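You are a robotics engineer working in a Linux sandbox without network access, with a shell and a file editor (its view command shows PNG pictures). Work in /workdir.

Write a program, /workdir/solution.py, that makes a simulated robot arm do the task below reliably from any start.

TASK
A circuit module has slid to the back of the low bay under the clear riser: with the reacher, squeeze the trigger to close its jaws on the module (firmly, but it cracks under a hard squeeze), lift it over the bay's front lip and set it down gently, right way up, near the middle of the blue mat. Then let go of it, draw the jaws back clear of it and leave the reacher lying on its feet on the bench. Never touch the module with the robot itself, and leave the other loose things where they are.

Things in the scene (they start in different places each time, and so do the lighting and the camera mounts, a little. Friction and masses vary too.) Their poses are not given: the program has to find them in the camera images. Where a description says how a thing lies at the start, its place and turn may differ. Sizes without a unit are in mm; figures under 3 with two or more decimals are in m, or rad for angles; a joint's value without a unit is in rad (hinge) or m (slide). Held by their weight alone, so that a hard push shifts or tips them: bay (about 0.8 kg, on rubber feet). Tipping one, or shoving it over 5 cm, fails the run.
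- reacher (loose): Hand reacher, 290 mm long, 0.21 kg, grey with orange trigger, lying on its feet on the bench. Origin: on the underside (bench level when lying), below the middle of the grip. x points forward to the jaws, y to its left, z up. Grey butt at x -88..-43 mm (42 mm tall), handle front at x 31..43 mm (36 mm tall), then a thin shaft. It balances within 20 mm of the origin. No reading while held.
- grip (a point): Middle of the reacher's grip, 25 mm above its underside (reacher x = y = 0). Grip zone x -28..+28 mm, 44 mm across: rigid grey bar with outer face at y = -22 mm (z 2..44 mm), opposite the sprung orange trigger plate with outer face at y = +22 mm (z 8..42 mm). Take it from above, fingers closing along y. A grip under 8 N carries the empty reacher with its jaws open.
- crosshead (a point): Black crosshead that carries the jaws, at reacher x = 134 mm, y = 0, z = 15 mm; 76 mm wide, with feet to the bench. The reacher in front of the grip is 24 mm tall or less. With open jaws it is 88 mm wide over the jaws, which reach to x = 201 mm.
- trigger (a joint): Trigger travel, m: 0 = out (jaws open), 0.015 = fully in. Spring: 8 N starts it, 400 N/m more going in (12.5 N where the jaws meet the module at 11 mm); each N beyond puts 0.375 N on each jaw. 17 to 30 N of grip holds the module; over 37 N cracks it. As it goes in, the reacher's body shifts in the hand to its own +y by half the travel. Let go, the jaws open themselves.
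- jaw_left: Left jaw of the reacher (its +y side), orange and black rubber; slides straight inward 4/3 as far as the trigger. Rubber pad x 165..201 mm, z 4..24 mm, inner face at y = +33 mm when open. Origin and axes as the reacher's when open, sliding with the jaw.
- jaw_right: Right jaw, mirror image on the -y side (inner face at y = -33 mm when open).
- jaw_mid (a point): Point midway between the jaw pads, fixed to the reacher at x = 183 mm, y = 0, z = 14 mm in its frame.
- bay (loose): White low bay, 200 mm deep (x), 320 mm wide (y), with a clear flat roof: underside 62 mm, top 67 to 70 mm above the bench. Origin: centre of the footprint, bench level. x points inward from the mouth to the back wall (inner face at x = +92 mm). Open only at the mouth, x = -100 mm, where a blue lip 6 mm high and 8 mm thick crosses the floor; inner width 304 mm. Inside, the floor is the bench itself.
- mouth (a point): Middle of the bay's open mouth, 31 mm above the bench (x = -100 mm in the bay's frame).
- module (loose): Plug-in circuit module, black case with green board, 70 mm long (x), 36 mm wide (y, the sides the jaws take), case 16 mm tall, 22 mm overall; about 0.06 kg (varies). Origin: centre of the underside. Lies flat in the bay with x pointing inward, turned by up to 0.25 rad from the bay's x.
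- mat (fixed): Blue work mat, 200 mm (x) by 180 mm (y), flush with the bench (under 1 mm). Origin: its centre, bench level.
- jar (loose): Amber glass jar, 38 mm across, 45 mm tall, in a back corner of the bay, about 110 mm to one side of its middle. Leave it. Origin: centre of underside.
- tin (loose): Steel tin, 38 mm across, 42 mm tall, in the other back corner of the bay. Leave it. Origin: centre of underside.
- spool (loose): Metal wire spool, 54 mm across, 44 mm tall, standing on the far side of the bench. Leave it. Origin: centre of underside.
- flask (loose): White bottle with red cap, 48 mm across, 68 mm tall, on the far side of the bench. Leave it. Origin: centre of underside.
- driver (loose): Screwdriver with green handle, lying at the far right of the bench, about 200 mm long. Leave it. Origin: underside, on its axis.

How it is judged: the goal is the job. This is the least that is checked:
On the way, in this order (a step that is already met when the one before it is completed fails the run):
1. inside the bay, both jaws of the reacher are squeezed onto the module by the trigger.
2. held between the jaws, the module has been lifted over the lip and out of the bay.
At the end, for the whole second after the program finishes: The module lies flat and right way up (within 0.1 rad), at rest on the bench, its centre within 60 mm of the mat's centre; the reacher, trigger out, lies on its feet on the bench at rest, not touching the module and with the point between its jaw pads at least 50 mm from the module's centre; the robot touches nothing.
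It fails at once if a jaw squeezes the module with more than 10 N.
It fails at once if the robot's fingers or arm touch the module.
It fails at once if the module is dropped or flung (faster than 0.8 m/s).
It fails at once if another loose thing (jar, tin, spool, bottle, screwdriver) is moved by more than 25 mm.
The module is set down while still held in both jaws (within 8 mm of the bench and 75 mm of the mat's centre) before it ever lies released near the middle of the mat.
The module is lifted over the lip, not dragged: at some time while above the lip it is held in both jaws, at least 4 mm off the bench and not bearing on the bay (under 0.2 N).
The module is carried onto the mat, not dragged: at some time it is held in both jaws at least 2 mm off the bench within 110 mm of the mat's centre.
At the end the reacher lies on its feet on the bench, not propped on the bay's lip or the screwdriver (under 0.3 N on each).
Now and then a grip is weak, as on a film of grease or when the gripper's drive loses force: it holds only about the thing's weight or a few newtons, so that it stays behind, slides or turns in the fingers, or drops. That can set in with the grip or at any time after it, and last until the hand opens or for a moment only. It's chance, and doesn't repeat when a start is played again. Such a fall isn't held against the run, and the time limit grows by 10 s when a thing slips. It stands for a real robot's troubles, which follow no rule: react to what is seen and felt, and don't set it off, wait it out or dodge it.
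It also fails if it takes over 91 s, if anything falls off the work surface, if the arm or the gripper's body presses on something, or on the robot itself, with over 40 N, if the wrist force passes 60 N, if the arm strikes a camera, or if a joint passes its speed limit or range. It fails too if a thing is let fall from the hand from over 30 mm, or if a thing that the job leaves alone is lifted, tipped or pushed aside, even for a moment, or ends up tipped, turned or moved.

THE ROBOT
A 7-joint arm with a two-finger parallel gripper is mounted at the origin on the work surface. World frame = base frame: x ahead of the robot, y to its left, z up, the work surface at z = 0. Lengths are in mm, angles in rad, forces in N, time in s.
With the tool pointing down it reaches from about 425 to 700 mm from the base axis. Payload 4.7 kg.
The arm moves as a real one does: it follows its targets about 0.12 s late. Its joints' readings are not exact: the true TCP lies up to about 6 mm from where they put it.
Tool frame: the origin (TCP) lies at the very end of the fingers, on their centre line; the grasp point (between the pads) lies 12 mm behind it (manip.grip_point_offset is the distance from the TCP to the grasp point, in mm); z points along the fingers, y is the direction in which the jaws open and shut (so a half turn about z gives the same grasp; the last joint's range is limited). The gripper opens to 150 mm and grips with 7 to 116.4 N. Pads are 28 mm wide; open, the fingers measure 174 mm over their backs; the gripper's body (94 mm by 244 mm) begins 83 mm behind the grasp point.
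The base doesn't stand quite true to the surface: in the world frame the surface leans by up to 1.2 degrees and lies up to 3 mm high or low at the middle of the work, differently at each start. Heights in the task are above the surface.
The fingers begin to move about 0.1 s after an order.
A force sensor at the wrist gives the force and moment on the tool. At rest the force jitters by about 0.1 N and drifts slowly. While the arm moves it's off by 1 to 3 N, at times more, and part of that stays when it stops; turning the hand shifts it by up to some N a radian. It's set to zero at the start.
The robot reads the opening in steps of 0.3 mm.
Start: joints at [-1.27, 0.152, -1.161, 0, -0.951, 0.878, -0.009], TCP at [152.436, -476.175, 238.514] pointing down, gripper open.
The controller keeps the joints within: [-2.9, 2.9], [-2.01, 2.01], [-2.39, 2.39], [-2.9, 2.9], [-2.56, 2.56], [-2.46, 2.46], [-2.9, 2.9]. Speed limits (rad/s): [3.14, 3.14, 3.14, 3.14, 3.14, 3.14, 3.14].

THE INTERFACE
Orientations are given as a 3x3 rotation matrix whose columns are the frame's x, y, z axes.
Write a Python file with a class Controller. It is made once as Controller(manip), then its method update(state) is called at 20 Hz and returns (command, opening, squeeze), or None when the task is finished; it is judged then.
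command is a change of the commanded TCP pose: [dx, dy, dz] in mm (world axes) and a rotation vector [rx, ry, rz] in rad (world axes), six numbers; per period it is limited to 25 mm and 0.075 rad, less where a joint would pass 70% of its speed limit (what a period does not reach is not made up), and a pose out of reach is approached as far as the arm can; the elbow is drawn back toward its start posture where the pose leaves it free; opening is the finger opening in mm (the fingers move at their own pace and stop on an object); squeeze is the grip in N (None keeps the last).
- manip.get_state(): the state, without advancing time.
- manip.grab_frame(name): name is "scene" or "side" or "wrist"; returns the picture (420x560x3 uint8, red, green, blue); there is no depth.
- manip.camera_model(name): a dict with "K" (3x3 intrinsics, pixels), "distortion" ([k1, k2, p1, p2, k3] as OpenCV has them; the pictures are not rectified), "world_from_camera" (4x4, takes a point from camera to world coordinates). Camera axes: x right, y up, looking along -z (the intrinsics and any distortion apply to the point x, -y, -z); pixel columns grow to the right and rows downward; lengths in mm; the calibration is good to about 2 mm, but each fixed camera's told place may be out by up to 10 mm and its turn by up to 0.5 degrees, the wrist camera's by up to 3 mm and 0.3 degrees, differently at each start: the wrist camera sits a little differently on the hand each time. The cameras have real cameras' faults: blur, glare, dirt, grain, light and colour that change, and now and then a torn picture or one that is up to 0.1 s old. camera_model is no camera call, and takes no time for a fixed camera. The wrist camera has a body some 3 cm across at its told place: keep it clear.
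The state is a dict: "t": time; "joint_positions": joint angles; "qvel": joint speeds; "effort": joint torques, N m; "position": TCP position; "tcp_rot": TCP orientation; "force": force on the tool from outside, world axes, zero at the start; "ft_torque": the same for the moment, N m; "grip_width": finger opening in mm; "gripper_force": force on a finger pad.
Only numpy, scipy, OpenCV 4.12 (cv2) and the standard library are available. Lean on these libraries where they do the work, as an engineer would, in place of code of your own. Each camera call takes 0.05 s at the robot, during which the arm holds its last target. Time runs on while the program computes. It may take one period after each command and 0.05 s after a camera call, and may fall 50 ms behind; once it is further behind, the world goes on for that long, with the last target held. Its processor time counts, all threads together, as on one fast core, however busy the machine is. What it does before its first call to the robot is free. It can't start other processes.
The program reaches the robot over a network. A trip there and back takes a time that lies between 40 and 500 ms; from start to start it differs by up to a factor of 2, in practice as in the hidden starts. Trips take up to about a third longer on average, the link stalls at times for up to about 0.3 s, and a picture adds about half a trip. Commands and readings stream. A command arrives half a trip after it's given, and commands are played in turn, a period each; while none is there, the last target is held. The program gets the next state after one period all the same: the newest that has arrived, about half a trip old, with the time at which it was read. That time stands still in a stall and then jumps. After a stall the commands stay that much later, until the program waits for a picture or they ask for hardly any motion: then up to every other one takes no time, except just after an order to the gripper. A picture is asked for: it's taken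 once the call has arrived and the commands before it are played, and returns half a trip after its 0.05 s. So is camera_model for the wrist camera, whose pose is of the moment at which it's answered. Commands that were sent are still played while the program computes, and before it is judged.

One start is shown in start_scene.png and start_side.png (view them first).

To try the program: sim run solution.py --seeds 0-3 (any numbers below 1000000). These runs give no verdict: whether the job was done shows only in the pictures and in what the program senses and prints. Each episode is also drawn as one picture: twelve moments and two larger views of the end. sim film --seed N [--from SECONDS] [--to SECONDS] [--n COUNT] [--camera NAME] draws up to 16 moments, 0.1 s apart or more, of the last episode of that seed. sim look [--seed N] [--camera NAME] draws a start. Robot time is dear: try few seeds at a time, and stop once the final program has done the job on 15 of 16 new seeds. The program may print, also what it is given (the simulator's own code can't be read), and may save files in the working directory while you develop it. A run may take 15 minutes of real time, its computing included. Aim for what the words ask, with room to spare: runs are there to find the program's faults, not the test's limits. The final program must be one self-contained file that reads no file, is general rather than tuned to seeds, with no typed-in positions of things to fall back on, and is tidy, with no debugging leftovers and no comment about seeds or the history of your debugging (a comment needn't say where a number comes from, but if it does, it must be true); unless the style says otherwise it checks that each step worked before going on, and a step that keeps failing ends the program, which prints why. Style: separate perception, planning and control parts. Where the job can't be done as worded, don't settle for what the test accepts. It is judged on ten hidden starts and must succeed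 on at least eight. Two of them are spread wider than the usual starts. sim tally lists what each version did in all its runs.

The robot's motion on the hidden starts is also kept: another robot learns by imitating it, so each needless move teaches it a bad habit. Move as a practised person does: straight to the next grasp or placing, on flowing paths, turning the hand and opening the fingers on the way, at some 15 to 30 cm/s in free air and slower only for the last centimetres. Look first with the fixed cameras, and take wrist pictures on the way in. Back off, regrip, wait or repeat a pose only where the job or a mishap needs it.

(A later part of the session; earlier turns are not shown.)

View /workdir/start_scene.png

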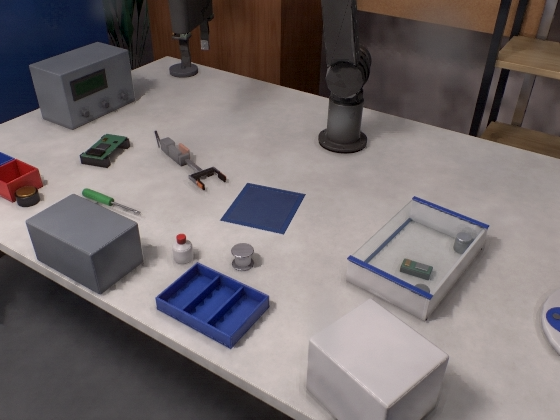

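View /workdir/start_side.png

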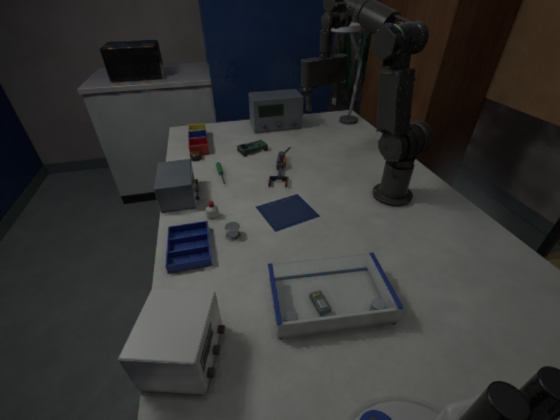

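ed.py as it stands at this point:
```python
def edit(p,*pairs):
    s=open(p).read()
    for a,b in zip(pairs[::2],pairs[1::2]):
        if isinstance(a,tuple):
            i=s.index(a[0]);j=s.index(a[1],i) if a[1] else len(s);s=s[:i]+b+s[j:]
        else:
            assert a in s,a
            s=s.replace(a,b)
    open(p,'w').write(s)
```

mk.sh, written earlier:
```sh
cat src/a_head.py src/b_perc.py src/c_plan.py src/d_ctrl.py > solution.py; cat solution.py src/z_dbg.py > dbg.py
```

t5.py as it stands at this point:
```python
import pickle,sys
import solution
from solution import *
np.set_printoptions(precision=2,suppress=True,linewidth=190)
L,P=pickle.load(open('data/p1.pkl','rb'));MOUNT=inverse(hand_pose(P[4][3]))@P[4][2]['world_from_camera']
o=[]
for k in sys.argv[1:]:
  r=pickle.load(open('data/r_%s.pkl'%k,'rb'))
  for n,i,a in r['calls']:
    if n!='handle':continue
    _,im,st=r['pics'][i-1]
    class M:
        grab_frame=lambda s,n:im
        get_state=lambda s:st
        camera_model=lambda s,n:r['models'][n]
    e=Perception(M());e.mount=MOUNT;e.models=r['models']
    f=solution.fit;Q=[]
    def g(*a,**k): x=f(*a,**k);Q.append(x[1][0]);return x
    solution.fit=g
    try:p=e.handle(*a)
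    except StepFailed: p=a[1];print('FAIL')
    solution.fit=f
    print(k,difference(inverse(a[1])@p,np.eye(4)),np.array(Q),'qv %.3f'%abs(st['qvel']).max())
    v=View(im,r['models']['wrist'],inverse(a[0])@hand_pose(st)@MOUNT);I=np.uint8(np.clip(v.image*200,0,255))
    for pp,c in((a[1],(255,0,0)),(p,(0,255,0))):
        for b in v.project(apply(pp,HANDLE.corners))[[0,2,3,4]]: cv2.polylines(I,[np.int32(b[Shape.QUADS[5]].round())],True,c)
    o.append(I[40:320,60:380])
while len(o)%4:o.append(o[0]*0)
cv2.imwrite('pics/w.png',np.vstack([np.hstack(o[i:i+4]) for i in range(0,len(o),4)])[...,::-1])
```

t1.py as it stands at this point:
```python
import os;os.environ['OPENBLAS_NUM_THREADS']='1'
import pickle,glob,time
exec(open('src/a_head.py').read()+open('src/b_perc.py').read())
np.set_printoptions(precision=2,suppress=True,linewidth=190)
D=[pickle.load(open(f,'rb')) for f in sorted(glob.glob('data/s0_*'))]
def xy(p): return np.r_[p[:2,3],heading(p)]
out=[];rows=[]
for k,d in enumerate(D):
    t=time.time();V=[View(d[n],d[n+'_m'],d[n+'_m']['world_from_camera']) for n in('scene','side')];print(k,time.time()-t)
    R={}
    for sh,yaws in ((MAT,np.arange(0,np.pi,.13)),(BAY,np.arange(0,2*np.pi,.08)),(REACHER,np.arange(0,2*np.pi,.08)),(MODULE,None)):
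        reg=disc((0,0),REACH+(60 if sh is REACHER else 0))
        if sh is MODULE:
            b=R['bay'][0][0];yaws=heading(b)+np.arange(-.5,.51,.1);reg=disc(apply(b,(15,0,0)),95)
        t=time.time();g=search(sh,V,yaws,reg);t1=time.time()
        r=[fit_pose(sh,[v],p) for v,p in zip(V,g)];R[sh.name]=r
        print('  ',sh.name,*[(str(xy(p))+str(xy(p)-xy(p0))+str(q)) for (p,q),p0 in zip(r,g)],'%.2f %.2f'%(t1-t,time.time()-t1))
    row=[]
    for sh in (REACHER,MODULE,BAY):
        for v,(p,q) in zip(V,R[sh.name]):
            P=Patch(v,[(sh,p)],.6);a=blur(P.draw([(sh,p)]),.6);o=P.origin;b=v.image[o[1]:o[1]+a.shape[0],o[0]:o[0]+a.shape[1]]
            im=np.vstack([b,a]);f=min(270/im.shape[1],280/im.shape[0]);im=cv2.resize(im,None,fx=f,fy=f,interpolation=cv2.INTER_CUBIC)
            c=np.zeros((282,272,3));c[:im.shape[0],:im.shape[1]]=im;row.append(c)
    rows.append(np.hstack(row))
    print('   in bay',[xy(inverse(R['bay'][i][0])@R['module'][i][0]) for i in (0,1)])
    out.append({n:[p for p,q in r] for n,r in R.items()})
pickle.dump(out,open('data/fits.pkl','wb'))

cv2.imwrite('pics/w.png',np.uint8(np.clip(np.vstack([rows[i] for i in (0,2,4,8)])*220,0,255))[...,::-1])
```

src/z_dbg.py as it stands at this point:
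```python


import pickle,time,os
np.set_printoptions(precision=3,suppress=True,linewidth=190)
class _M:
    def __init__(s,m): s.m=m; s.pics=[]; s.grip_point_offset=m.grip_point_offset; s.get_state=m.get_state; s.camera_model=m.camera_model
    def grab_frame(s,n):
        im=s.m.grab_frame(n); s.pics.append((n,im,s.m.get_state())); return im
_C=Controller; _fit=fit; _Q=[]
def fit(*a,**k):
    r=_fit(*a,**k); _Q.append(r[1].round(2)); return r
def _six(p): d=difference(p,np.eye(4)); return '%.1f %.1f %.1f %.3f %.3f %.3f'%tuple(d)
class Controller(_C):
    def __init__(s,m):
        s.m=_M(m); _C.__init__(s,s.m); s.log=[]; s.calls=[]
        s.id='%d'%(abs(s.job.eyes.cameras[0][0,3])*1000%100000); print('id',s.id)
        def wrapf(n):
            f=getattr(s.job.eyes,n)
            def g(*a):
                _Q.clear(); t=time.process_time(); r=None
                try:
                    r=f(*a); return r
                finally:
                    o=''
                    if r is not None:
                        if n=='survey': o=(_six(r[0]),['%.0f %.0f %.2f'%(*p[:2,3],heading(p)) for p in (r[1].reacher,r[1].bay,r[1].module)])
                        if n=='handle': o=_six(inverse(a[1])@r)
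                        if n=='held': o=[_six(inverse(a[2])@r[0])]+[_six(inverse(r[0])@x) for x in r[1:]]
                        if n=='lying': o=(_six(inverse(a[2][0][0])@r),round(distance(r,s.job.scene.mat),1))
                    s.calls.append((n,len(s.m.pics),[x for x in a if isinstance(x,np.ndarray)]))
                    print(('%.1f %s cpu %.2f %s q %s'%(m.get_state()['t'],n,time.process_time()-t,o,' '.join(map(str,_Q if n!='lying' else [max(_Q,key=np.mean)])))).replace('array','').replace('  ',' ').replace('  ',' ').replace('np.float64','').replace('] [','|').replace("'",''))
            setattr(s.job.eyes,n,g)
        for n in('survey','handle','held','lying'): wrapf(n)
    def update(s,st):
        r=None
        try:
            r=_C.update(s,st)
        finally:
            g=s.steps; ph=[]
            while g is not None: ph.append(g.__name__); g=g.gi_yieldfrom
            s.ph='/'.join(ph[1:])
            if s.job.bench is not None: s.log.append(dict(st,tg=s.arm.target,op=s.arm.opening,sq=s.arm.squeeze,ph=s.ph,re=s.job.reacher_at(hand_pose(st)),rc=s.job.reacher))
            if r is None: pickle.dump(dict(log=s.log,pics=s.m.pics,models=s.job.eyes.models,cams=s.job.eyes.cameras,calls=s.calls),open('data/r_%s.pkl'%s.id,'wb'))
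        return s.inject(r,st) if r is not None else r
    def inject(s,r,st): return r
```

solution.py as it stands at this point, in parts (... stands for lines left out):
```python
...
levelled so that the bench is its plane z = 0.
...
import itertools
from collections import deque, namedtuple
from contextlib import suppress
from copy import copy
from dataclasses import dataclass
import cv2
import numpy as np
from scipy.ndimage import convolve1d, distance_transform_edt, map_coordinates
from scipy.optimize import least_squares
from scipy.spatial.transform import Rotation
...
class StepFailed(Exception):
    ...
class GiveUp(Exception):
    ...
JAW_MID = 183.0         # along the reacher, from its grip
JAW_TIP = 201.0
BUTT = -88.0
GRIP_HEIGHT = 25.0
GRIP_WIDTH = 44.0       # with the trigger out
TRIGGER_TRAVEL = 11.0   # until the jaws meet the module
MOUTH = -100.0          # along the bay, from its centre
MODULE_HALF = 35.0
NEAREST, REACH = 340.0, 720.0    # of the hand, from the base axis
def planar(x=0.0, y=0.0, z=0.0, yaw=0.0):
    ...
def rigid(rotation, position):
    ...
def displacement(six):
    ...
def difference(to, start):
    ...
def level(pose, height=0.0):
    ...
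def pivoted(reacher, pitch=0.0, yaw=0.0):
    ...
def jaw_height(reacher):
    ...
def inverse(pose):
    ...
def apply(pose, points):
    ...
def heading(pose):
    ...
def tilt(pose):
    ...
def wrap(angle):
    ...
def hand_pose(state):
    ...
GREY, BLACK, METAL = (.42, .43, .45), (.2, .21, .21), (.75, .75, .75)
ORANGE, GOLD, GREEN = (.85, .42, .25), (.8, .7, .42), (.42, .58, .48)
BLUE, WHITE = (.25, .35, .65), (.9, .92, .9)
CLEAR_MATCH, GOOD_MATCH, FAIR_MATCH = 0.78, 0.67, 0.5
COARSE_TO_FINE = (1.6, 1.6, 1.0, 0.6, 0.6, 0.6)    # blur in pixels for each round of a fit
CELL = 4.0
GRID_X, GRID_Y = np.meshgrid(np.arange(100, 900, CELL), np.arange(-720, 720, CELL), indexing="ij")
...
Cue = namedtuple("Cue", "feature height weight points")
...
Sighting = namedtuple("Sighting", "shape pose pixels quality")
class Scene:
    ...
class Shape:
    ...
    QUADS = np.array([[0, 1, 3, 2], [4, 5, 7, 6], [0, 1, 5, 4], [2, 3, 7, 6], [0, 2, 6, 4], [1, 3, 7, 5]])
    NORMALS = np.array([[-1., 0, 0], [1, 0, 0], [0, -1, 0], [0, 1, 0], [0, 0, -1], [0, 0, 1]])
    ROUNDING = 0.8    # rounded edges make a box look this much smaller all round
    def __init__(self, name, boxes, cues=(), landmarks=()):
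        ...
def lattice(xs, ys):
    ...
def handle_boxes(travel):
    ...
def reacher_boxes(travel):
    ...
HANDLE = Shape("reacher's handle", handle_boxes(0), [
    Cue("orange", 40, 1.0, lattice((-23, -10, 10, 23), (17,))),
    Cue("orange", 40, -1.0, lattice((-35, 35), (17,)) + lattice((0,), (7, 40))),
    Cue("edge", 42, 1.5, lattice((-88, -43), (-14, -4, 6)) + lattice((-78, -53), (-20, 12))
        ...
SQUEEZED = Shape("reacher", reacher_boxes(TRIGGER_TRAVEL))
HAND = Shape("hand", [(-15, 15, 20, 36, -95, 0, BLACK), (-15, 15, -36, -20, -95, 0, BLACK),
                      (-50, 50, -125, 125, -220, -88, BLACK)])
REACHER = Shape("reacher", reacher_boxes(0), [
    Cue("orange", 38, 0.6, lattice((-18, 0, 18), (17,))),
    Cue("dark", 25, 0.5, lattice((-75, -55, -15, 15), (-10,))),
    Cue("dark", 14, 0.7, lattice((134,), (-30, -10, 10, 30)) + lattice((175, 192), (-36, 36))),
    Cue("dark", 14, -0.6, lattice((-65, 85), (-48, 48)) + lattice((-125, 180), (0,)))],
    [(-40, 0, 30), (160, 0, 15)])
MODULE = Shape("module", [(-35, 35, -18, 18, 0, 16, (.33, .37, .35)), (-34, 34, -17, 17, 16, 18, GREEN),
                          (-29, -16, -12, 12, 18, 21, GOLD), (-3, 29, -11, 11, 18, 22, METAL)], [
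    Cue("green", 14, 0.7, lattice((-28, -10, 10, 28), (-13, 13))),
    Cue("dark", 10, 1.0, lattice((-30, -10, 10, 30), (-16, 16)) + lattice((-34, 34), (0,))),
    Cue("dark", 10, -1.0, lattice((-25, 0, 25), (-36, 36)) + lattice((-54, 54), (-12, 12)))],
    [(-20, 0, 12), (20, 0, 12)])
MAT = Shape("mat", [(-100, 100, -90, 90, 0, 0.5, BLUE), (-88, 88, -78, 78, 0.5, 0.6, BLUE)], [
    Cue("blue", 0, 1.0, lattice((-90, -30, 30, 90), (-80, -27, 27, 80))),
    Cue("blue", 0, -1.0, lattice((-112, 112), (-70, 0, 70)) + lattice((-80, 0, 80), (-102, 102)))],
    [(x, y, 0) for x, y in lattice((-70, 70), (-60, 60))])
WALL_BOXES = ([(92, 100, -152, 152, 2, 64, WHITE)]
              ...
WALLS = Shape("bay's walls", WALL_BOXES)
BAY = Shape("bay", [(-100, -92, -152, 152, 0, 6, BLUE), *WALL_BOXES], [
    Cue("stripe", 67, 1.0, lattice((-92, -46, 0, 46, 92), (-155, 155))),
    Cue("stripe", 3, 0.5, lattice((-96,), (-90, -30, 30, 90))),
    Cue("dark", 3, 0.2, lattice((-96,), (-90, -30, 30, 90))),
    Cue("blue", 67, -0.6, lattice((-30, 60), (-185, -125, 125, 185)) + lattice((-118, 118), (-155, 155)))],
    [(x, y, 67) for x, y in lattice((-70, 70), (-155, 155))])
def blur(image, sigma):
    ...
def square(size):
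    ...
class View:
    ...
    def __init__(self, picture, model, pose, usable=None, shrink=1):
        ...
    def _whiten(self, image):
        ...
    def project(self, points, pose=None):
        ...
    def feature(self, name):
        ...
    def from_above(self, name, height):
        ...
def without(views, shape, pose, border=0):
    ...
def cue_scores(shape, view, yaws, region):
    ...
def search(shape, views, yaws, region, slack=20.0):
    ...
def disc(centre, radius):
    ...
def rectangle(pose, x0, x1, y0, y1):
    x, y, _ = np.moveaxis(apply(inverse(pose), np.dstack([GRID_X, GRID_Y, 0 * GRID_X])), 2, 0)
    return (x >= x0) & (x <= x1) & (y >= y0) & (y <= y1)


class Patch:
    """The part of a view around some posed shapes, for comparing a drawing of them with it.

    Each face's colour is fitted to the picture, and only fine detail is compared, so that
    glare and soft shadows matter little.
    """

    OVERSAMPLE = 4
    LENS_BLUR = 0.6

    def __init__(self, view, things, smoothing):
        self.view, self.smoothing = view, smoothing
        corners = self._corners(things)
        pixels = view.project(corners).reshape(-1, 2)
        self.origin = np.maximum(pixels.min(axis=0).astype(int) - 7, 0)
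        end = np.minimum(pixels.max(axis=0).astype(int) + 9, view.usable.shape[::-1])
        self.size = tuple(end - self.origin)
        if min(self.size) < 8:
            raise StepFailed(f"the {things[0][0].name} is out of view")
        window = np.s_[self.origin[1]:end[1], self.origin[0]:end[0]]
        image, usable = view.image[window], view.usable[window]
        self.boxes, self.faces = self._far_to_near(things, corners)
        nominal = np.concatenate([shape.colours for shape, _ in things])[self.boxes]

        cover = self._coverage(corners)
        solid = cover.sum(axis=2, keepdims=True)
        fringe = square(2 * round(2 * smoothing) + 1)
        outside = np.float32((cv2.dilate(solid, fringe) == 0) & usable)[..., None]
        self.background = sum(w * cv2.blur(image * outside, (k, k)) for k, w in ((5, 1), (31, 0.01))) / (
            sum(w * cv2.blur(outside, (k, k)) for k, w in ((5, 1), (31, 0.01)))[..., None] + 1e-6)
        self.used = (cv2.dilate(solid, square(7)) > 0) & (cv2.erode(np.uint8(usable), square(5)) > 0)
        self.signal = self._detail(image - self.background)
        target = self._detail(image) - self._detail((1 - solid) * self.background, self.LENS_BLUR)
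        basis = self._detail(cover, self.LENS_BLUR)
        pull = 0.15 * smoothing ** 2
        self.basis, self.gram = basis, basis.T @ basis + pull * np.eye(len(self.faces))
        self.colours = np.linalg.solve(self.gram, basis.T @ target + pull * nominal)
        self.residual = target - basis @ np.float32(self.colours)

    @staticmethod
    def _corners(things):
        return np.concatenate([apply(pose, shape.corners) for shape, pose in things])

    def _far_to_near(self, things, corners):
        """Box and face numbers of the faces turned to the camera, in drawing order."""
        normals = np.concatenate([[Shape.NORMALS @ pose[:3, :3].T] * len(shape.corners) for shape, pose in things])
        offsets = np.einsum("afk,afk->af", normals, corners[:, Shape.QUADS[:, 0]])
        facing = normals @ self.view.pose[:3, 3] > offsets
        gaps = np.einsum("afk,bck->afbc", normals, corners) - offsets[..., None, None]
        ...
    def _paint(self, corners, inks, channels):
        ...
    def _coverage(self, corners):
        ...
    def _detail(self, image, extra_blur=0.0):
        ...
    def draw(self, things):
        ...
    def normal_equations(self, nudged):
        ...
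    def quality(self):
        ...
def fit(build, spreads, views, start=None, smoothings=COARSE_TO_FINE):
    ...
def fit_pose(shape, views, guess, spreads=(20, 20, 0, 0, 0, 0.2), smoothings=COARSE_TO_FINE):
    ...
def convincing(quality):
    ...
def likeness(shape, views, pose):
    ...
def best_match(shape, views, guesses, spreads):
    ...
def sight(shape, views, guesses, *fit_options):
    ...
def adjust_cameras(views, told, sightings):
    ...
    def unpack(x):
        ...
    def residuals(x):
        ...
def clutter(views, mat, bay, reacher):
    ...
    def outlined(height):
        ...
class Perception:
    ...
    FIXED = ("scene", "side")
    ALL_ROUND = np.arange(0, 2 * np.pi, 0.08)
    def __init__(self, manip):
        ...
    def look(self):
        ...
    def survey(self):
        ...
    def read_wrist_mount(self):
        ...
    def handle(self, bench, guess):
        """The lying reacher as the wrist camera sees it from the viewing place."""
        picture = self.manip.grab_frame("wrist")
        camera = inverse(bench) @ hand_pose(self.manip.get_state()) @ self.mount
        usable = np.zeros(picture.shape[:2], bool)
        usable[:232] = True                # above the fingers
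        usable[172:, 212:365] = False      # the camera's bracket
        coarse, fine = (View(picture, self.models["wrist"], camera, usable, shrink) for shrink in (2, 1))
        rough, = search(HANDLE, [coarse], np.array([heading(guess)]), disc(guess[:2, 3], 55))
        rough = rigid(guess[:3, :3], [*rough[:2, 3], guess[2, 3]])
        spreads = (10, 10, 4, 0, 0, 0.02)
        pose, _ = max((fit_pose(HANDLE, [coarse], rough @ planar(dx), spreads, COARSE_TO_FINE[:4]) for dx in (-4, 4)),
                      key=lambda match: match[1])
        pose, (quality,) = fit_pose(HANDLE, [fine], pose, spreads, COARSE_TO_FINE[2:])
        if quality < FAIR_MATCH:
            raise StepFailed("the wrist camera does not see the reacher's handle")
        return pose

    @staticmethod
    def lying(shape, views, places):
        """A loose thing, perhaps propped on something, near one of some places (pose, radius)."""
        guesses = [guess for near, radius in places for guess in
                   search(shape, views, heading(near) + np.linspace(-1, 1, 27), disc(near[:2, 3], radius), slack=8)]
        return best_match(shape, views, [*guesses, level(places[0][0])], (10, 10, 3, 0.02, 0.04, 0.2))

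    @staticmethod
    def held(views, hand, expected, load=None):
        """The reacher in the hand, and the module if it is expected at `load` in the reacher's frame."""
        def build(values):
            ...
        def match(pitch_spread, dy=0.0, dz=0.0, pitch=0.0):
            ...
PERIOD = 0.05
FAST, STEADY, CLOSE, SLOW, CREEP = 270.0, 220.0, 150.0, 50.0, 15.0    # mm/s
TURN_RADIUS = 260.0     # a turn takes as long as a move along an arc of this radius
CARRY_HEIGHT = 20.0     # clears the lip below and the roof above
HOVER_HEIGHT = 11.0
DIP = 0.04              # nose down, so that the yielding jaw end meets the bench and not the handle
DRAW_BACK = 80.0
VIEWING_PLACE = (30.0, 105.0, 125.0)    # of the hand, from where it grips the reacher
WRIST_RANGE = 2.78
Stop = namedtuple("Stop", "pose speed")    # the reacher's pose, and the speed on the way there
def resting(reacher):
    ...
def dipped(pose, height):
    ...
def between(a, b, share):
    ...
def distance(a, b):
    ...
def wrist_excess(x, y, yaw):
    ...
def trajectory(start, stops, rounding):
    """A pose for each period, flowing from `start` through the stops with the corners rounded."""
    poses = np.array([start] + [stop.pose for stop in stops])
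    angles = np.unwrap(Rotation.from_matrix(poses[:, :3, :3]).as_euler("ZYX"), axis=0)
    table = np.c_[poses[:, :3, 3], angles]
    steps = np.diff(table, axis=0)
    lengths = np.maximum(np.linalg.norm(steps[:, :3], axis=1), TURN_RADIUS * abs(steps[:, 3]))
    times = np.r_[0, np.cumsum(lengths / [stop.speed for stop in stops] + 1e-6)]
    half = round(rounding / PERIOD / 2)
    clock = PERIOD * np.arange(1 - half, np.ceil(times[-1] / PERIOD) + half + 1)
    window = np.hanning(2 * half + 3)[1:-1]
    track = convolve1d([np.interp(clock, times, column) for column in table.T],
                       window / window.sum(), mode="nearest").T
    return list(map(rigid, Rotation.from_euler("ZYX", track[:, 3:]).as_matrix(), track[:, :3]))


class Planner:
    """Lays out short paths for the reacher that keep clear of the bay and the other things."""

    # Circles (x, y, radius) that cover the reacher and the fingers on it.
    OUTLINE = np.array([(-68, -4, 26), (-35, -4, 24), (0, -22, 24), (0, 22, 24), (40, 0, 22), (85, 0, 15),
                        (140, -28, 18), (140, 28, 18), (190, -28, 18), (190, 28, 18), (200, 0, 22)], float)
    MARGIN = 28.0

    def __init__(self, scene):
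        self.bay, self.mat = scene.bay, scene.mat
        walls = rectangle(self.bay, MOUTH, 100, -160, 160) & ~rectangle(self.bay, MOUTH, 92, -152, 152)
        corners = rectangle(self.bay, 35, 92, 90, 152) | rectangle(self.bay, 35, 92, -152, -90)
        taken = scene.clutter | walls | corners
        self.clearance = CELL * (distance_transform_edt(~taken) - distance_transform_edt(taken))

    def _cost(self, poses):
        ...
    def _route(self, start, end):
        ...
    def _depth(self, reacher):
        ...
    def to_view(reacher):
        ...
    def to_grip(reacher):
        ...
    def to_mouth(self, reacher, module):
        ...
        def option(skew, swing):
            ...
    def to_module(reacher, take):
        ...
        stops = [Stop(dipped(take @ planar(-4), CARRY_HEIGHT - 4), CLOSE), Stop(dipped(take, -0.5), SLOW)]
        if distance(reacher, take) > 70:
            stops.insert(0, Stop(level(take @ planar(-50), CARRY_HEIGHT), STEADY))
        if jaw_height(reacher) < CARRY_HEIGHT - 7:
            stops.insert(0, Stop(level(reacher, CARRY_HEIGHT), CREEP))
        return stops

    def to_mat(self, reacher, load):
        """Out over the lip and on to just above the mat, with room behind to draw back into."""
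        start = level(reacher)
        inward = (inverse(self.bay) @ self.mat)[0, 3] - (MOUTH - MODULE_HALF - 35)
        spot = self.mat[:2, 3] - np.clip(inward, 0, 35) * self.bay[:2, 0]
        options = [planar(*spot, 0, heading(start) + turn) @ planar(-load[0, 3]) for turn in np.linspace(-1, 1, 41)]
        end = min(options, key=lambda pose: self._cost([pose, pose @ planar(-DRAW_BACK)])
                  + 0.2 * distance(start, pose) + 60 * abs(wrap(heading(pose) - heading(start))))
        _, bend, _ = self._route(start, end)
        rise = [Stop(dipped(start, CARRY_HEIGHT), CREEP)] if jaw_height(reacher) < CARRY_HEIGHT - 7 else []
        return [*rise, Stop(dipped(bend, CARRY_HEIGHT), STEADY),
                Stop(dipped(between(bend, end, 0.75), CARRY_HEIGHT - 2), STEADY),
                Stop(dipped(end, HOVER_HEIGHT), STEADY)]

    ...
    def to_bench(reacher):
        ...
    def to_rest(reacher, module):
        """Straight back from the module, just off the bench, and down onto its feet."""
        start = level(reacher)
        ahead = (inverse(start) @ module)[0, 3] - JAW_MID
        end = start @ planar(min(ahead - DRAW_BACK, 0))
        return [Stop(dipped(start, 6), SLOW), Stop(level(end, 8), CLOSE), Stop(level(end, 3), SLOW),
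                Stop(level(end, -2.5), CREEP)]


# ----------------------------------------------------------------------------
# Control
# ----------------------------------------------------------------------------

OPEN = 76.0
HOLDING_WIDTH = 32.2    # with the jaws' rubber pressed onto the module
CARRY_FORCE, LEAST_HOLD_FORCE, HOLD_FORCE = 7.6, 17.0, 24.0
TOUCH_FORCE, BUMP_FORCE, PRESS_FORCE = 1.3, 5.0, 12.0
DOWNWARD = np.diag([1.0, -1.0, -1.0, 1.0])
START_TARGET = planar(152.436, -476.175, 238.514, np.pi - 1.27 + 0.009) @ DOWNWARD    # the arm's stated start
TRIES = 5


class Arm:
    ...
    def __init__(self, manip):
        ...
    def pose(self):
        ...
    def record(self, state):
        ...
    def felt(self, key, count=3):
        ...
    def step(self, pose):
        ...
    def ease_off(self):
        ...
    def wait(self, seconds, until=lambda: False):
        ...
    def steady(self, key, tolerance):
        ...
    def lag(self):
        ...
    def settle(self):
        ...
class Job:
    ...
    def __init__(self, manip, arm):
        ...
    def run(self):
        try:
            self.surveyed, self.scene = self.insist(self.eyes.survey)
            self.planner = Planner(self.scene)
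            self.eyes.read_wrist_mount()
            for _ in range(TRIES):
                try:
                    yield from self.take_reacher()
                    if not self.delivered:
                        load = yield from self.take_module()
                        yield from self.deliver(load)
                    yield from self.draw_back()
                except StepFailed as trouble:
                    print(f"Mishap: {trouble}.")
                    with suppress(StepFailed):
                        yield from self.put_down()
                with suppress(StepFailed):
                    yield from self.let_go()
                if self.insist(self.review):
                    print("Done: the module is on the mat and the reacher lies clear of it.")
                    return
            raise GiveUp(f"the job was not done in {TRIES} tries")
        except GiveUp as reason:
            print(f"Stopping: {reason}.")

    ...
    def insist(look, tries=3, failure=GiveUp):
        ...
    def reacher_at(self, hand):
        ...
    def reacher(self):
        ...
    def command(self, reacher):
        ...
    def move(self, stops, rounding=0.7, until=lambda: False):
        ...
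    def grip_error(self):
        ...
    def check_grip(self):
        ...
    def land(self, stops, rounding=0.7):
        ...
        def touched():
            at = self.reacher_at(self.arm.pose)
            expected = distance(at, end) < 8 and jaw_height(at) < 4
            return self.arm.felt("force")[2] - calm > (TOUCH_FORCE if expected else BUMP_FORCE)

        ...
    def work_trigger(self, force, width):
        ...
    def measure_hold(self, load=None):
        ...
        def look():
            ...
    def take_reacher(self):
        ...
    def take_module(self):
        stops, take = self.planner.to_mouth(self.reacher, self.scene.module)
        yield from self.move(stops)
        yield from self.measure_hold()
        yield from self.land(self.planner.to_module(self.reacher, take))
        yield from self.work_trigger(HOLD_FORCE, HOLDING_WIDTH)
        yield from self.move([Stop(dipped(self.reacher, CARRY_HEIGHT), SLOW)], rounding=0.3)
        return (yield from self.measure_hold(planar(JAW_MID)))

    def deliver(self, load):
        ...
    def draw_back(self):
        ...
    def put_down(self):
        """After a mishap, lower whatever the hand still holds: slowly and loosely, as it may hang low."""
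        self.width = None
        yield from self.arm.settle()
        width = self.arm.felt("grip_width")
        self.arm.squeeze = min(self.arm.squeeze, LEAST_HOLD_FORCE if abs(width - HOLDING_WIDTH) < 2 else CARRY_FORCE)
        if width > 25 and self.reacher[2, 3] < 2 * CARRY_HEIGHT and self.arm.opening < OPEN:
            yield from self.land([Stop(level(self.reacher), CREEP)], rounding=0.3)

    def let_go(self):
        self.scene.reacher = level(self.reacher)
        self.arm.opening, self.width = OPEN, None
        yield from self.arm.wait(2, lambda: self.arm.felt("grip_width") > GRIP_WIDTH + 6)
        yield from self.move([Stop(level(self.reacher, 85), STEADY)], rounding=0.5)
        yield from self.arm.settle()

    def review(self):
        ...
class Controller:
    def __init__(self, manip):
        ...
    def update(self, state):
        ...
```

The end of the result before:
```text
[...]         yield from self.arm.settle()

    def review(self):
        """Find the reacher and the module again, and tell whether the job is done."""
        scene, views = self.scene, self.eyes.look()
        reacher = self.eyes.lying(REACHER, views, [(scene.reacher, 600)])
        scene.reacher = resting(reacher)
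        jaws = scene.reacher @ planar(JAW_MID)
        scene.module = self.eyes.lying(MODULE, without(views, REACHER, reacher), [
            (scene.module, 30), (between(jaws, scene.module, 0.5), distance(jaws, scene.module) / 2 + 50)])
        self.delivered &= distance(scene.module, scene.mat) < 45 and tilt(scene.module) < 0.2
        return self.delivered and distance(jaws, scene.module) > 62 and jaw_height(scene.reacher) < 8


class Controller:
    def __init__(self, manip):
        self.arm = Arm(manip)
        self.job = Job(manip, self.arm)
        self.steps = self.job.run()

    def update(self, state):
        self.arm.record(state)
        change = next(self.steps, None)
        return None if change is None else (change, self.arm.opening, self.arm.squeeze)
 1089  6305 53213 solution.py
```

```bash
cd /workdir; sed -i 's/I\[40:320,60:380\]/I[0:280,20:340]/' t5.py; python3 t5.py 96020 98153 59665 99279; grep handle all.txt | sed 's/.*|//' | sort | head -5
```

View /workdir/pics/w.png

```text
96020 [-0.39  2.15  3.39  0.    0.   -0.04] [0.53 0.52 0.68] qv 0.041
98153 [-2.53  7.27 -6.33  0.    0.   -0.01] [0.54 0.66 0.85] qv 0.005
59665 [-0.49  1.23 -1.08  0.    0.    0.  ] [0.69 0.71 0.81] qv 0.019
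99279 [-2.78 11.92 -1.19  0.    0.   -0.02] [0.69 0.59 0.8 ] qv 0.021
0.67]
0.67]
0.68]
0.78]
0.81]
```

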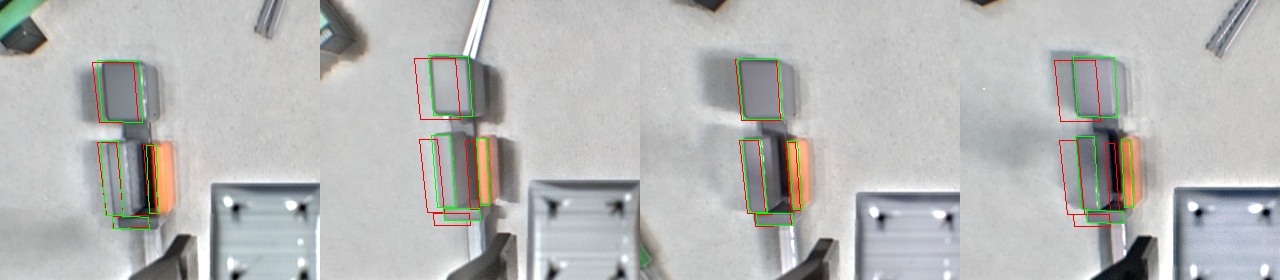

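```bash
cd /workdir; python3 - <<'E'
from ed import edit
edit('src/b_perc.py',('        spreads = (10, 10, 4, 0, 0, 0.02)','        if quality < FAIR_MATCH'),'''        spreads, matches = (10, 10, 4, 0, 0, 0.015), []
        for shift in ((0, 0), (0, 6), (0, -6), (8, 3), (-8, 3), (0, 12)):
            pose, _ = fit_pose(HANDLE, [coarse], rough @ planar(*shift), spreads, COARSE_TO_FINE[:4])
            matches.append(fit_pose(HANDLE, [fine], pose, spreads, COARSE_TO_FINE[1:]))
            if matches[-1][1] > CLEAR_MATCH:
                break
        pose, quality = max(matches, key=lambda match: match[1])
''')
edit('src/d_ctrl.py',"1.3, 5.0, 12.0","1.3, 6.0, 12.0","jaw_height(at) < 4","jaw_height(at) < 2.5",
'''                with suppress(StepFailed):
                    yield from self.let_go()
''','''                yield from self.let_go()
''',
"        yield from self.move([Stop(level(self.reacher, 85), STEADY)], rounding=0.5)","        yield from map(self.command, trajectory(self.reacher, self.planner.away(self.reacher), rounding=0.5))",
"[Stop(dipped(self.reacher, CARRY_HEIGHT), SLOW)]","self.planner.lift(self.reacher)",
"[Stop(level(self.reacher), CREEP)]","self.planner.down(self.reacher)",
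"if width > 25 and self.reacher[2, 3] < 2 * CARRY_HEIGHT and self.arm.opening < OPEN:","if width > 25 and self.arm.opening < OPEN:")
edit('src/c_plan.py',"    def to_mat(",'''    @staticmethod
    def lift(reacher):
        return [Stop(dipped(reacher, CARRY_HEIGHT), SLOW)]

    def to_mat(''',"rise = [Stop(dipped(start, CARRY_HEIGHT), CREEP)] if","rise = self.lift(reacher) if",
'''-2.5), CREEP)]
''','''-2.5), CREEP)]

    @staticmethod
    def down(reacher):
        return [Stop(level(reacher), CREEP)]

    @staticmethod
    def away(reacher):
        return [Stop(level(reacher, 85), STEADY)]
''','''"""Lays out short paths for the reacher that keep clear of the bay and the other things."""''','''"""Lays out short paths for the reacher that keep clear of the bay and the other things.

    The empty hand's paths are given as those of a reacher that it would be holding.
    """''',"        corners = rectangle(self.bay, 35, 92, 90, 152) | rectangle(self.bay, 35, 92, -152, -90)","        corners = rectangle(self.bay, 35, 92, 90, 152) | rectangle(self.bay, 35, 92, -152, -90)    # jar and tin")
edit('src/z_dbg.py',"while g is not None:","while hasattr(g,'gi_yieldfrom'):")
E
sh mk.sh; python3 t5.py $(ls data | grep ^r_ | sed 's/r_//;s/.pkl//') | awk '{print}' | cut -c1-110; sim run solution.py --seeds 2000-2007 | sed 's/(forces.*limit)//' | grep -v printed
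```

```text
11540 [ 6.15  9.58  0.98  0.    0.   -0.01] [0.71 0.86] qv 0.014
12473 [3.31 8.7  1.17 0.   0.   0.  ] [0.78 0.87] qv 0.007
49316 [ 7.67  0.13 -2.35  0.    0.    0.01] [0.8  0.88] qv 0.005
52468 [-4.56  7.31  2.38  0.    0.   -0.  ] [0.79 0.88] qv 0.004
55162 [-8.18  3.58  1.22  0.    0.   -0.02] [0.8  0.86] qv 0.005
55162 [-9.32  0.26 -2.4   0.    0.    0.01] [0.75 0.79] qv 0.002
57264 [ 9.69 12.87 -3.34  0.    0.   -0.01] [0.67 0.8 ] qv 0.004
5819 [-0.61  4.31 -2.43  0.    0.    0.01] [0.75 0.9 ] qv 0.003
59665 [-0.43  0.61 -2.37  0.    0.   -0.  ] [0.69 0.81] qv 0.019
67163 [-2.55 -0.64 -1.89  0.    0.   -0.01] [0.76 0.81] qv 0.004
70377 [-0.59  3.    6.9   0.    0.    0.01] [0.85 0.9 ] qv 0.003
70377 [-1.11  3.69  6.84  0.    0.    0.02] [0.84 0.89] qv 0.005
71027 [-0.1   4.13 -6.33  0.    0.   -0.01] [0.76 0.86] qv 0.002
71027 [-9.43 -1.55 -7.23  0.   -0.   -0.01] [0.73 0.8 ] qv 0.002
78624 [-7.49 17.16 -3.42  0.    0.   -0.  ] [0.73 0.86] qv 0.018
78624 [-11.57  12.49  -2.36   0.     0.    -0.  ] [0.63 0.8 ] qv 0.020
80342 [-10.88  10.23   2.96   0.     0.    -0.01] [0.76 0.83] qv 0.040
80809 [ 1.12  9.6   1.8   0.    0.   -0.01] [0.68 0.83] qv 0.009
80882 [ 5.63  0.7   1.19  0.    0.   -0.01] [0.77 0.84] qv 0.011
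84984 [-16.21  16.66  -1.4    0.     0.    -0.01] [0.76 0.86] qv 0.004
84984 [-20.29   8.31   4.97   0.     0.     0.01] [0.65 0.82] qv 0.003
85013 [-19.52   6.26  -2.79   0.     0.     0.  ] [0.72 0.9 ] qv 0.012
85206 [-4.31 12.42  5.12  0.    0.   -0.01] [0.71 0.87] qv 0.011
85206 [-8.41 11.16  3.92  0.    0.   -0.01] [0.71 0.86] qv 0.003
86624 [-19.49  16.81   6.2    0.     0.     0.  ] [0.78 0.88] qv 0.032
86830 [ 8.33 11.24 -1.88  0.    0.    0.  ] [0.77 0.91] qv 0.003
88508 [-1.82  9.79  1.14  0.    0.   -0.  ] [0.8  0.87] qv 0.017
88508 [-5.14  8.61  0.06  0.    0.    0.  ] [0.69 0.86] qv 0.002
96020 [-0.16  7.97  5.51  0.    0.   -0.01] [0.52 0.68 0.69 0.82] qv 0.041
98153 [-2.48  7.08 -7.1   0.    0.   -0.01] [0.65 0.85] qv 0.005
99279 [-2.65 11.54 -2.07  0.    0.   -0.01] [0.7  0.81] qv 0.021
seed 2000: ran (24.4 s, 1.58 s of it while the program computed)
  peaks : {'wrist_N': 7.15, 'joint_speed': 0.24}
    Done: the module is on the mat and the reacher lies clear of it.
seed 2001: ran (24.37 s, 1.68 s of it while the program computed)
  peaks : {'wrist_N': 18.68, 'joint_speed': 0.23}
    Done: the module is on the mat and the reacher lies clear of it.
seed 2002: ran (23.59 s, 1.63 s of it while the program computed)
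  peaks : {'wrist_N': 12.6, 'joint_speed': 0.37}
    Done: the module is on the mat and the reacher lies clear of it.
seed 2003: ran (23.45 s, 1.57 s of it while the program computed)
  peaks : {'wrist_N': 8.68, 'joint_speed': 0.34}
    Done: the module is on the mat and the reacher lies clear of it.
seed 2004: ran (23.84 s, 1.63 s of it while the program computed)
  peaks : {'wrist_N': 6.92, 'joint_speed': 0.24}
    Done: the module is on the mat and the reacher lies clear of it.
seed 2005: ran (23.52 s, 1.68 s of it while the program computed)
  peaks : {'wrist_N': 5.43, 'joint_speed': 0.22}
    Done: the module is on the mat and the reacher lies clear of it.
seed 2006: ran (23.26 s, 1.53 s of it while the program computed)
  peaks : {'wrist_N': 17.9, 'joint_speed': 0.27}
    Done: the module is on the mat and the reacher lies clear of it.
seed 2007: ran (22.15 s, 1.53 s of it while the program computed)
  peaks : {'wrist_N': 12.39, 'joint_speed': 0.36}
    Done: the module is on the mat and the reacher lies clear of it.
seed 2000 drawn, picture: /workdir/pics/film_90_2000.png
seed 2001 drawn, picture: /workdir/pics/film_90_2001.png
seed 2002 drawn, picture: /workdir/pics/film_90_2002.png
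seed 2003 drawn, picture: /workdir/pics/film_90_2003.png
seed 2004 drawn, picture: /workdir/pics/film_90_2004.png
seed 2005 drawn, picture: /workdir/pics/film_90_2005.png
seed 2006 drawn, picture: /workdir/pics/film_90_2006.png
seed 2007 drawn, picture: /workdir/pics/film_90_2007.png
8 run
```

```bash
cd /workdir; cat > ck.py <<'E'
import pickle,glob,numpy as np,cv2
W=[];o=[]
for f in sorted(glob.glob('data/r_*'))+glob.glob('keep/r_*'):
    r=pickle.load(open(f,'rb'));L=r['log']
    i=next(i for i,l in enumerate(L) if 'work_trigger' in l['ph']);s=L[i:i+22];j=next(j for j,l in enumerate(s) if l['grip_width']<33.4)
    W.append([s[j-2]['grip_width'],s[j-1]['grip_width'],s[j]['grip_width'],s[j]['gripper_force'],max(l['gripper_force'] for l in s),min(l['grip_width'] for l in s)])
    if f[0]=='d':
        I=[cv2.GaussianBlur(np.float32(p[1]).mean(2),(0,0),.8)[185:285,70:290] for p in r['pics'] if p[0]=='scene'];h=[np.log(x+5)-cv2.GaussianBlur(np.log(x+5),(0,0),10) for x in (I[0],I[-1])]
        o.append(np.uint8(np.clip(150+130*np.dstack([h[1],h[1],h[0]]),0,255)))
W=np.array(W);print(len(W),W.min(0),W.mean(0).round(1),W.max(0))
cv2.imwrite('pics/w.png',np.vstack([np.hstack(o[i:i+6]) for i in range(0,24,6)]))
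E
python3 ck.py; sim film --seed 2001 --from 10.5 --to 20.5 --n 16 --camera scene
```

View /workdir/pics/w.png

```text
36 [37.147      33.463      32.235      13.30720201 23.92975688 31.928     ] [40.9 36.2 32.6 14.7 24.9 32. ] [43.287      41.445      33.156      16.94383442 25.52092999 32.235     ]
picture: /workdir/pics/part_0_2001.png
```

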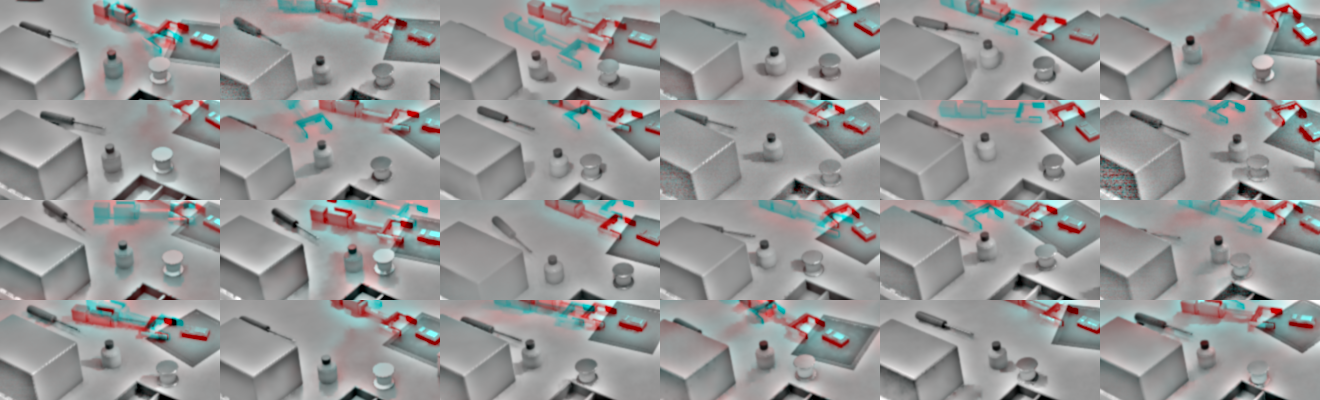

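View /workdir/pics/part_0_2001.png

```bash
cd /workdir; sim run solution.py --seeds 2008-2015 | sed 's/(forces.*limit)//' | grep -vE "printed|drawn"; python3 - <<'E'
import cv2,glob,numpy as np
o=[]
for s in range(2000,2016):
    im=cv2.imread(sorted(glob.glob('pics/film_*_%d.png'%s))[-1])[-450:,600:][150:370,180:450].astype('f4')
    im=cv2.resize(np.uint8(np.clip(im*190/np.median(im),0,255)),None,fx=1.5,fy=1.5,interpolation=cv2.INTER_CUBIC);cv2.putText(im,str(s),(340,320),0,.6,(0,0,255),2);o.append(im)
cv2.imwrite('pics/w.png',np.vstack([np.hstack(o[i:i+4]) for i in range(0,16,4)]))
E
```

View /workdir/pics/w.png

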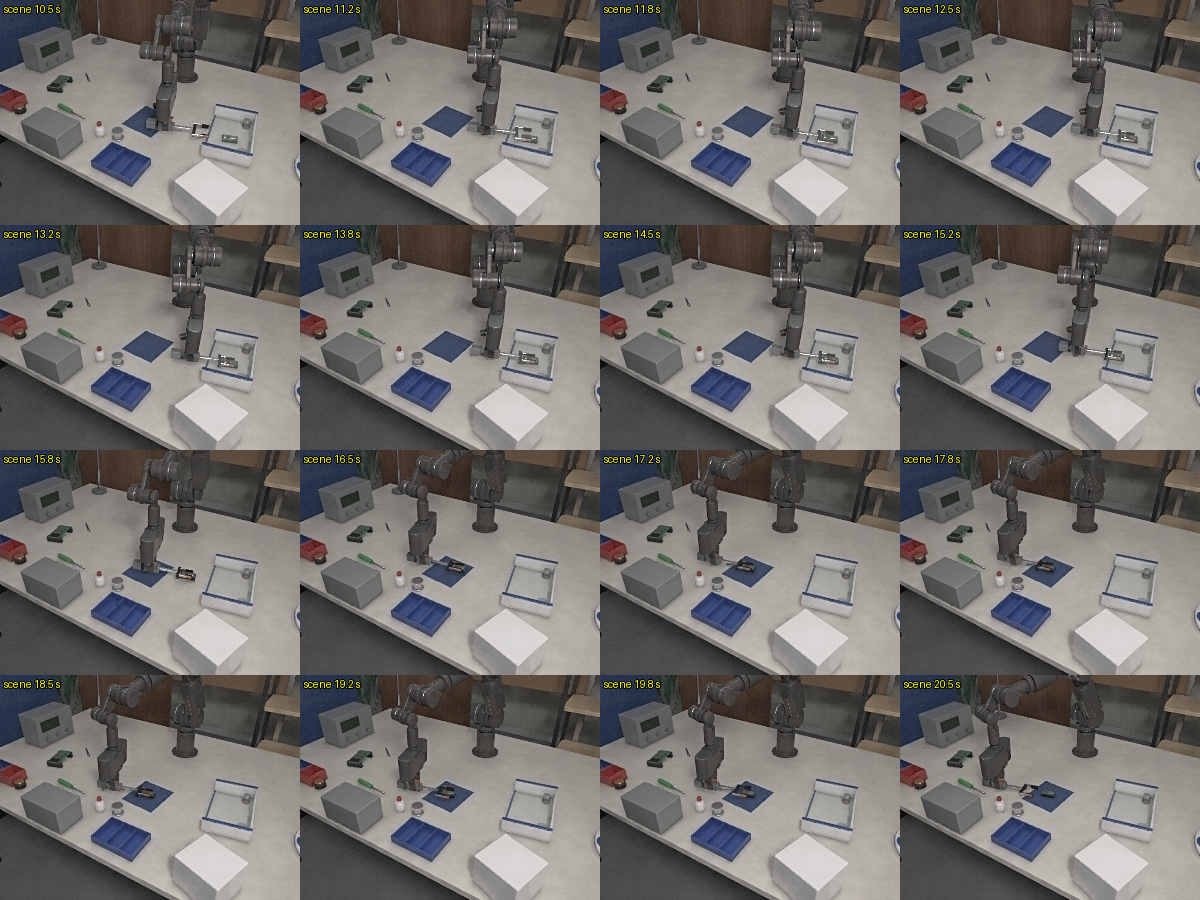

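```text
seed 2008: ran (23.82 s, 1.56 s of it while the program computed)
  peaks : {'wrist_N': 5.54, 'joint_speed': 0.3}
    Done: the module is on the mat and the reacher lies clear of it.
seed 2009: ran (23.31 s, 1.48 s of it while the program computed)
  peaks : {'wrist_N': 7.1, 'joint_speed': 0.32}
    Done: the module is on the mat and the reacher lies clear of it.
seed 2010: ran (24.62 s, 1.59 s of it while the program computed)
  peaks : {'wrist_N': 16.02, 'joint_speed': 0.31}
    Done: the module is on the mat and the reacher lies clear of it.
seed 2011: ran (24.12 s, 1.56 s of it while the program computed)
  peaks : {'wrist_N': 6.41, 'joint_speed': 0.4}
    Done: the module is on the mat and the reacher lies clear of it.
seed 2012: ran (21.37 s, 1.5 s of it while the program computed)
  peaks : {'wrist_N': 6.69, 'joint_speed': 0.37}
    Done: the module is on the mat and the reacher lies clear of it.
seed 2013: ran (22.14 s, 1.5 s of it while the program computed)
  peaks : {'wrist_N': 10.37, 'joint_speed': 0.34}
    Done: the module is on the mat and the reacher lies clear of it.
seed 2014: ran (23.63 s, 1.5 s of it while the program computed)
  peaks : {'wrist_N': 5.73, 'joint_speed': 0.21}
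    Done: the module is on the mat and the reacher lies clear of it.
seed 2015: ran (23.2 s, 1.52 s of it while the program computed)
  peaks : {'wrist_N': 5.1, 'joint_speed': 0.27}
    Done: the module is on the mat and the reacher lies clear of it.
8 run
```

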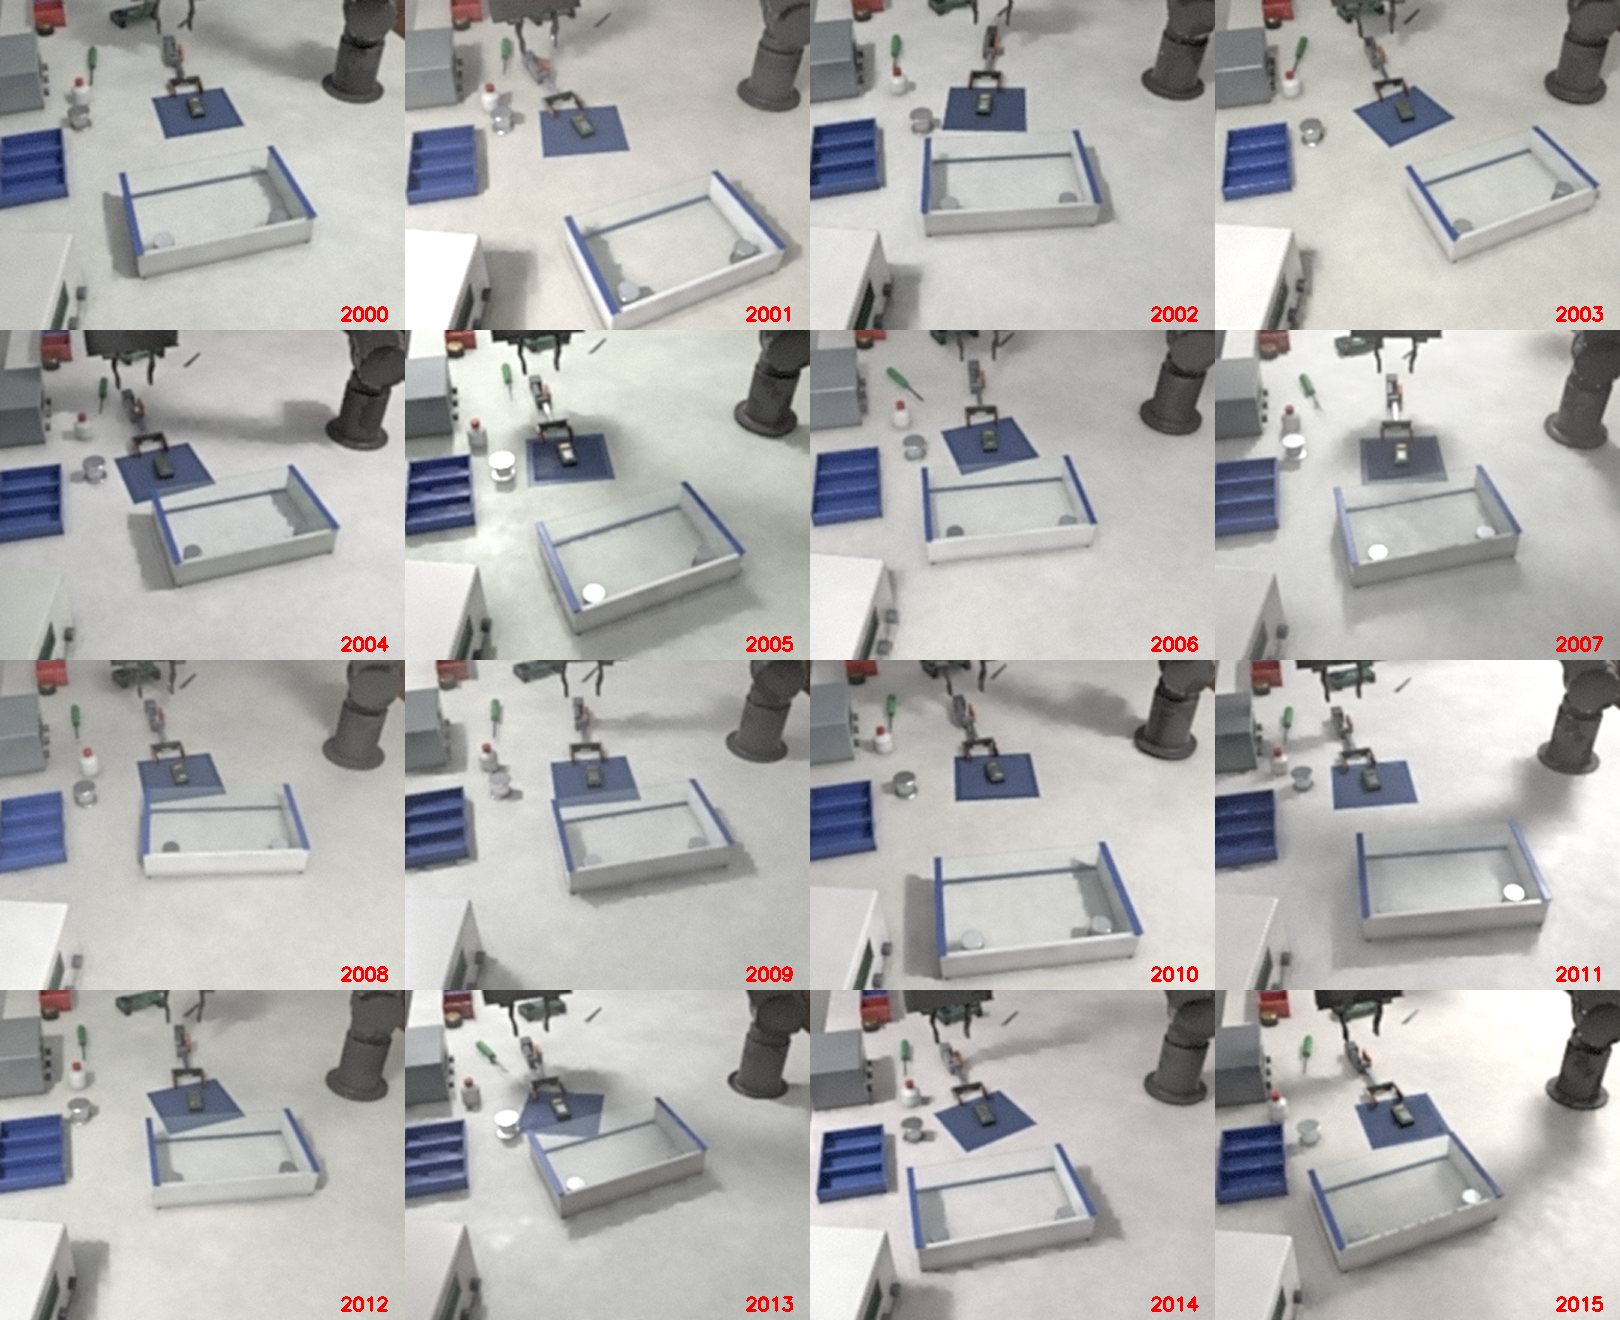

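```bash
cd /workdir; sim tally; python3 - <<'E'
import re,ast,collections
s=open('solution.py').read();c=collections.Counter(re.findall(r'\w+',s));t=ast.parse(s)
names={n.name for n in ast.walk(t) if isinstance(n,(ast.FunctionDef,ast.ClassDef))}|{n.id for n in ast.walk(t) if isinstance(n,ast.Name) and isinstance(n.ctx,ast.Store)}|{a.asname or a.name for n in ast.walk(t) if isinstance(n,(ast.Import,ast.ImportFrom)) for a in n.names}
print('unused:',[n for n in names if c[n]==1])
E
grep -nE "seed|open\(|pickle|print\(" solution.py; mkdir -p dev; for f in *.py *.txt *.sh src data keep __pycache__; do [ $f != solution.py ] && mv $f dev/; done; ls; sha256sum solution.py; md5sum solution.py
```

```text
versions 1-1: 36 runs
version 2, probe1.py: 1 runs, on seeds 0; peak wrist force 7 N, highest fall 0 mm, largest shift of a thing to be left alone 0 mm
version 3, dbg.py: 1 runs, on seeds 0; peak wrist force 14 N, highest fall 0 mm, largest shift of a thing to be left alone 0 mm
version 4, dbg.py: 4 runs, on seeds 0-3; peak wrist force 32 N, highest fall 2 mm, largest shift of a thing to be left alone 0 mm
version 5, dbg.py: 4 runs, on seeds 0-3; peak wrist force 11 N, highest fall 2 mm, largest shift of a thing to be left alone 0 mm
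version 6, x1.py: 2 runs, on seeds 0-1; peak wrist force 7 N, highest fall 0 mm, largest shift of a thing to be left alone 0 mm
version 7, dbg.py: 8 runs, on seeds 4-11; peak wrist force 19 N, highest fall 0 mm, largest shift of a thing to be left alone 0 mm
version 8, dbg.py: 12 runs, on seeds 100-111; peak wrist force 18 N, highest fall 0 mm, largest shift of a thing to be left alone 0 mm
version 9, inj.py: 8 runs, on seeds 0-7; peak wrist force 56 N, highest fall 16 mm, largest shift of a thing to be left alone 0 mm
version 10, inj.py: 4 runs, on seeds 4-7; peak wrist force 37 N, highest fall 14 mm, largest shift of a thing to be left alone 0 mm
version 11, probe2.py: 1 runs, on seeds 1; peak wrist force 7 N, highest fall 0 mm, largest shift of a thing to be left alone 0 mm
version 12, x1.py: 1 runs, on seeds 4; peak wrist force 7 N, highest fall 0 mm, largest shift of a thing to be left alone 0 mm
version 13, solution.py as it stands: 16 runs, on seeds 2000-2015; peak wrist force 19 N, highest fall 0 mm, largest shift of a thing to be left alone 0 mm
unused: ['update', 'Controller']
922:                    print(f"Mishap: {trouble}.")
927:                    print("Done: the module is on the mat and the reacher lies clear of it.")
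931:            print(f"Stopping: {reason}.")
dev
pics
solution.py
start_scene.png
start_side.png
55795ca5d38fc533be83a5b24dcdb60986261eb4304fb9555a1b60bed8143d9d  solution.py
55ea0f56a1b233cf1f4f3a894da8090b  solution.py
mv: cannot stat '__pycache__': No such file or directory
```

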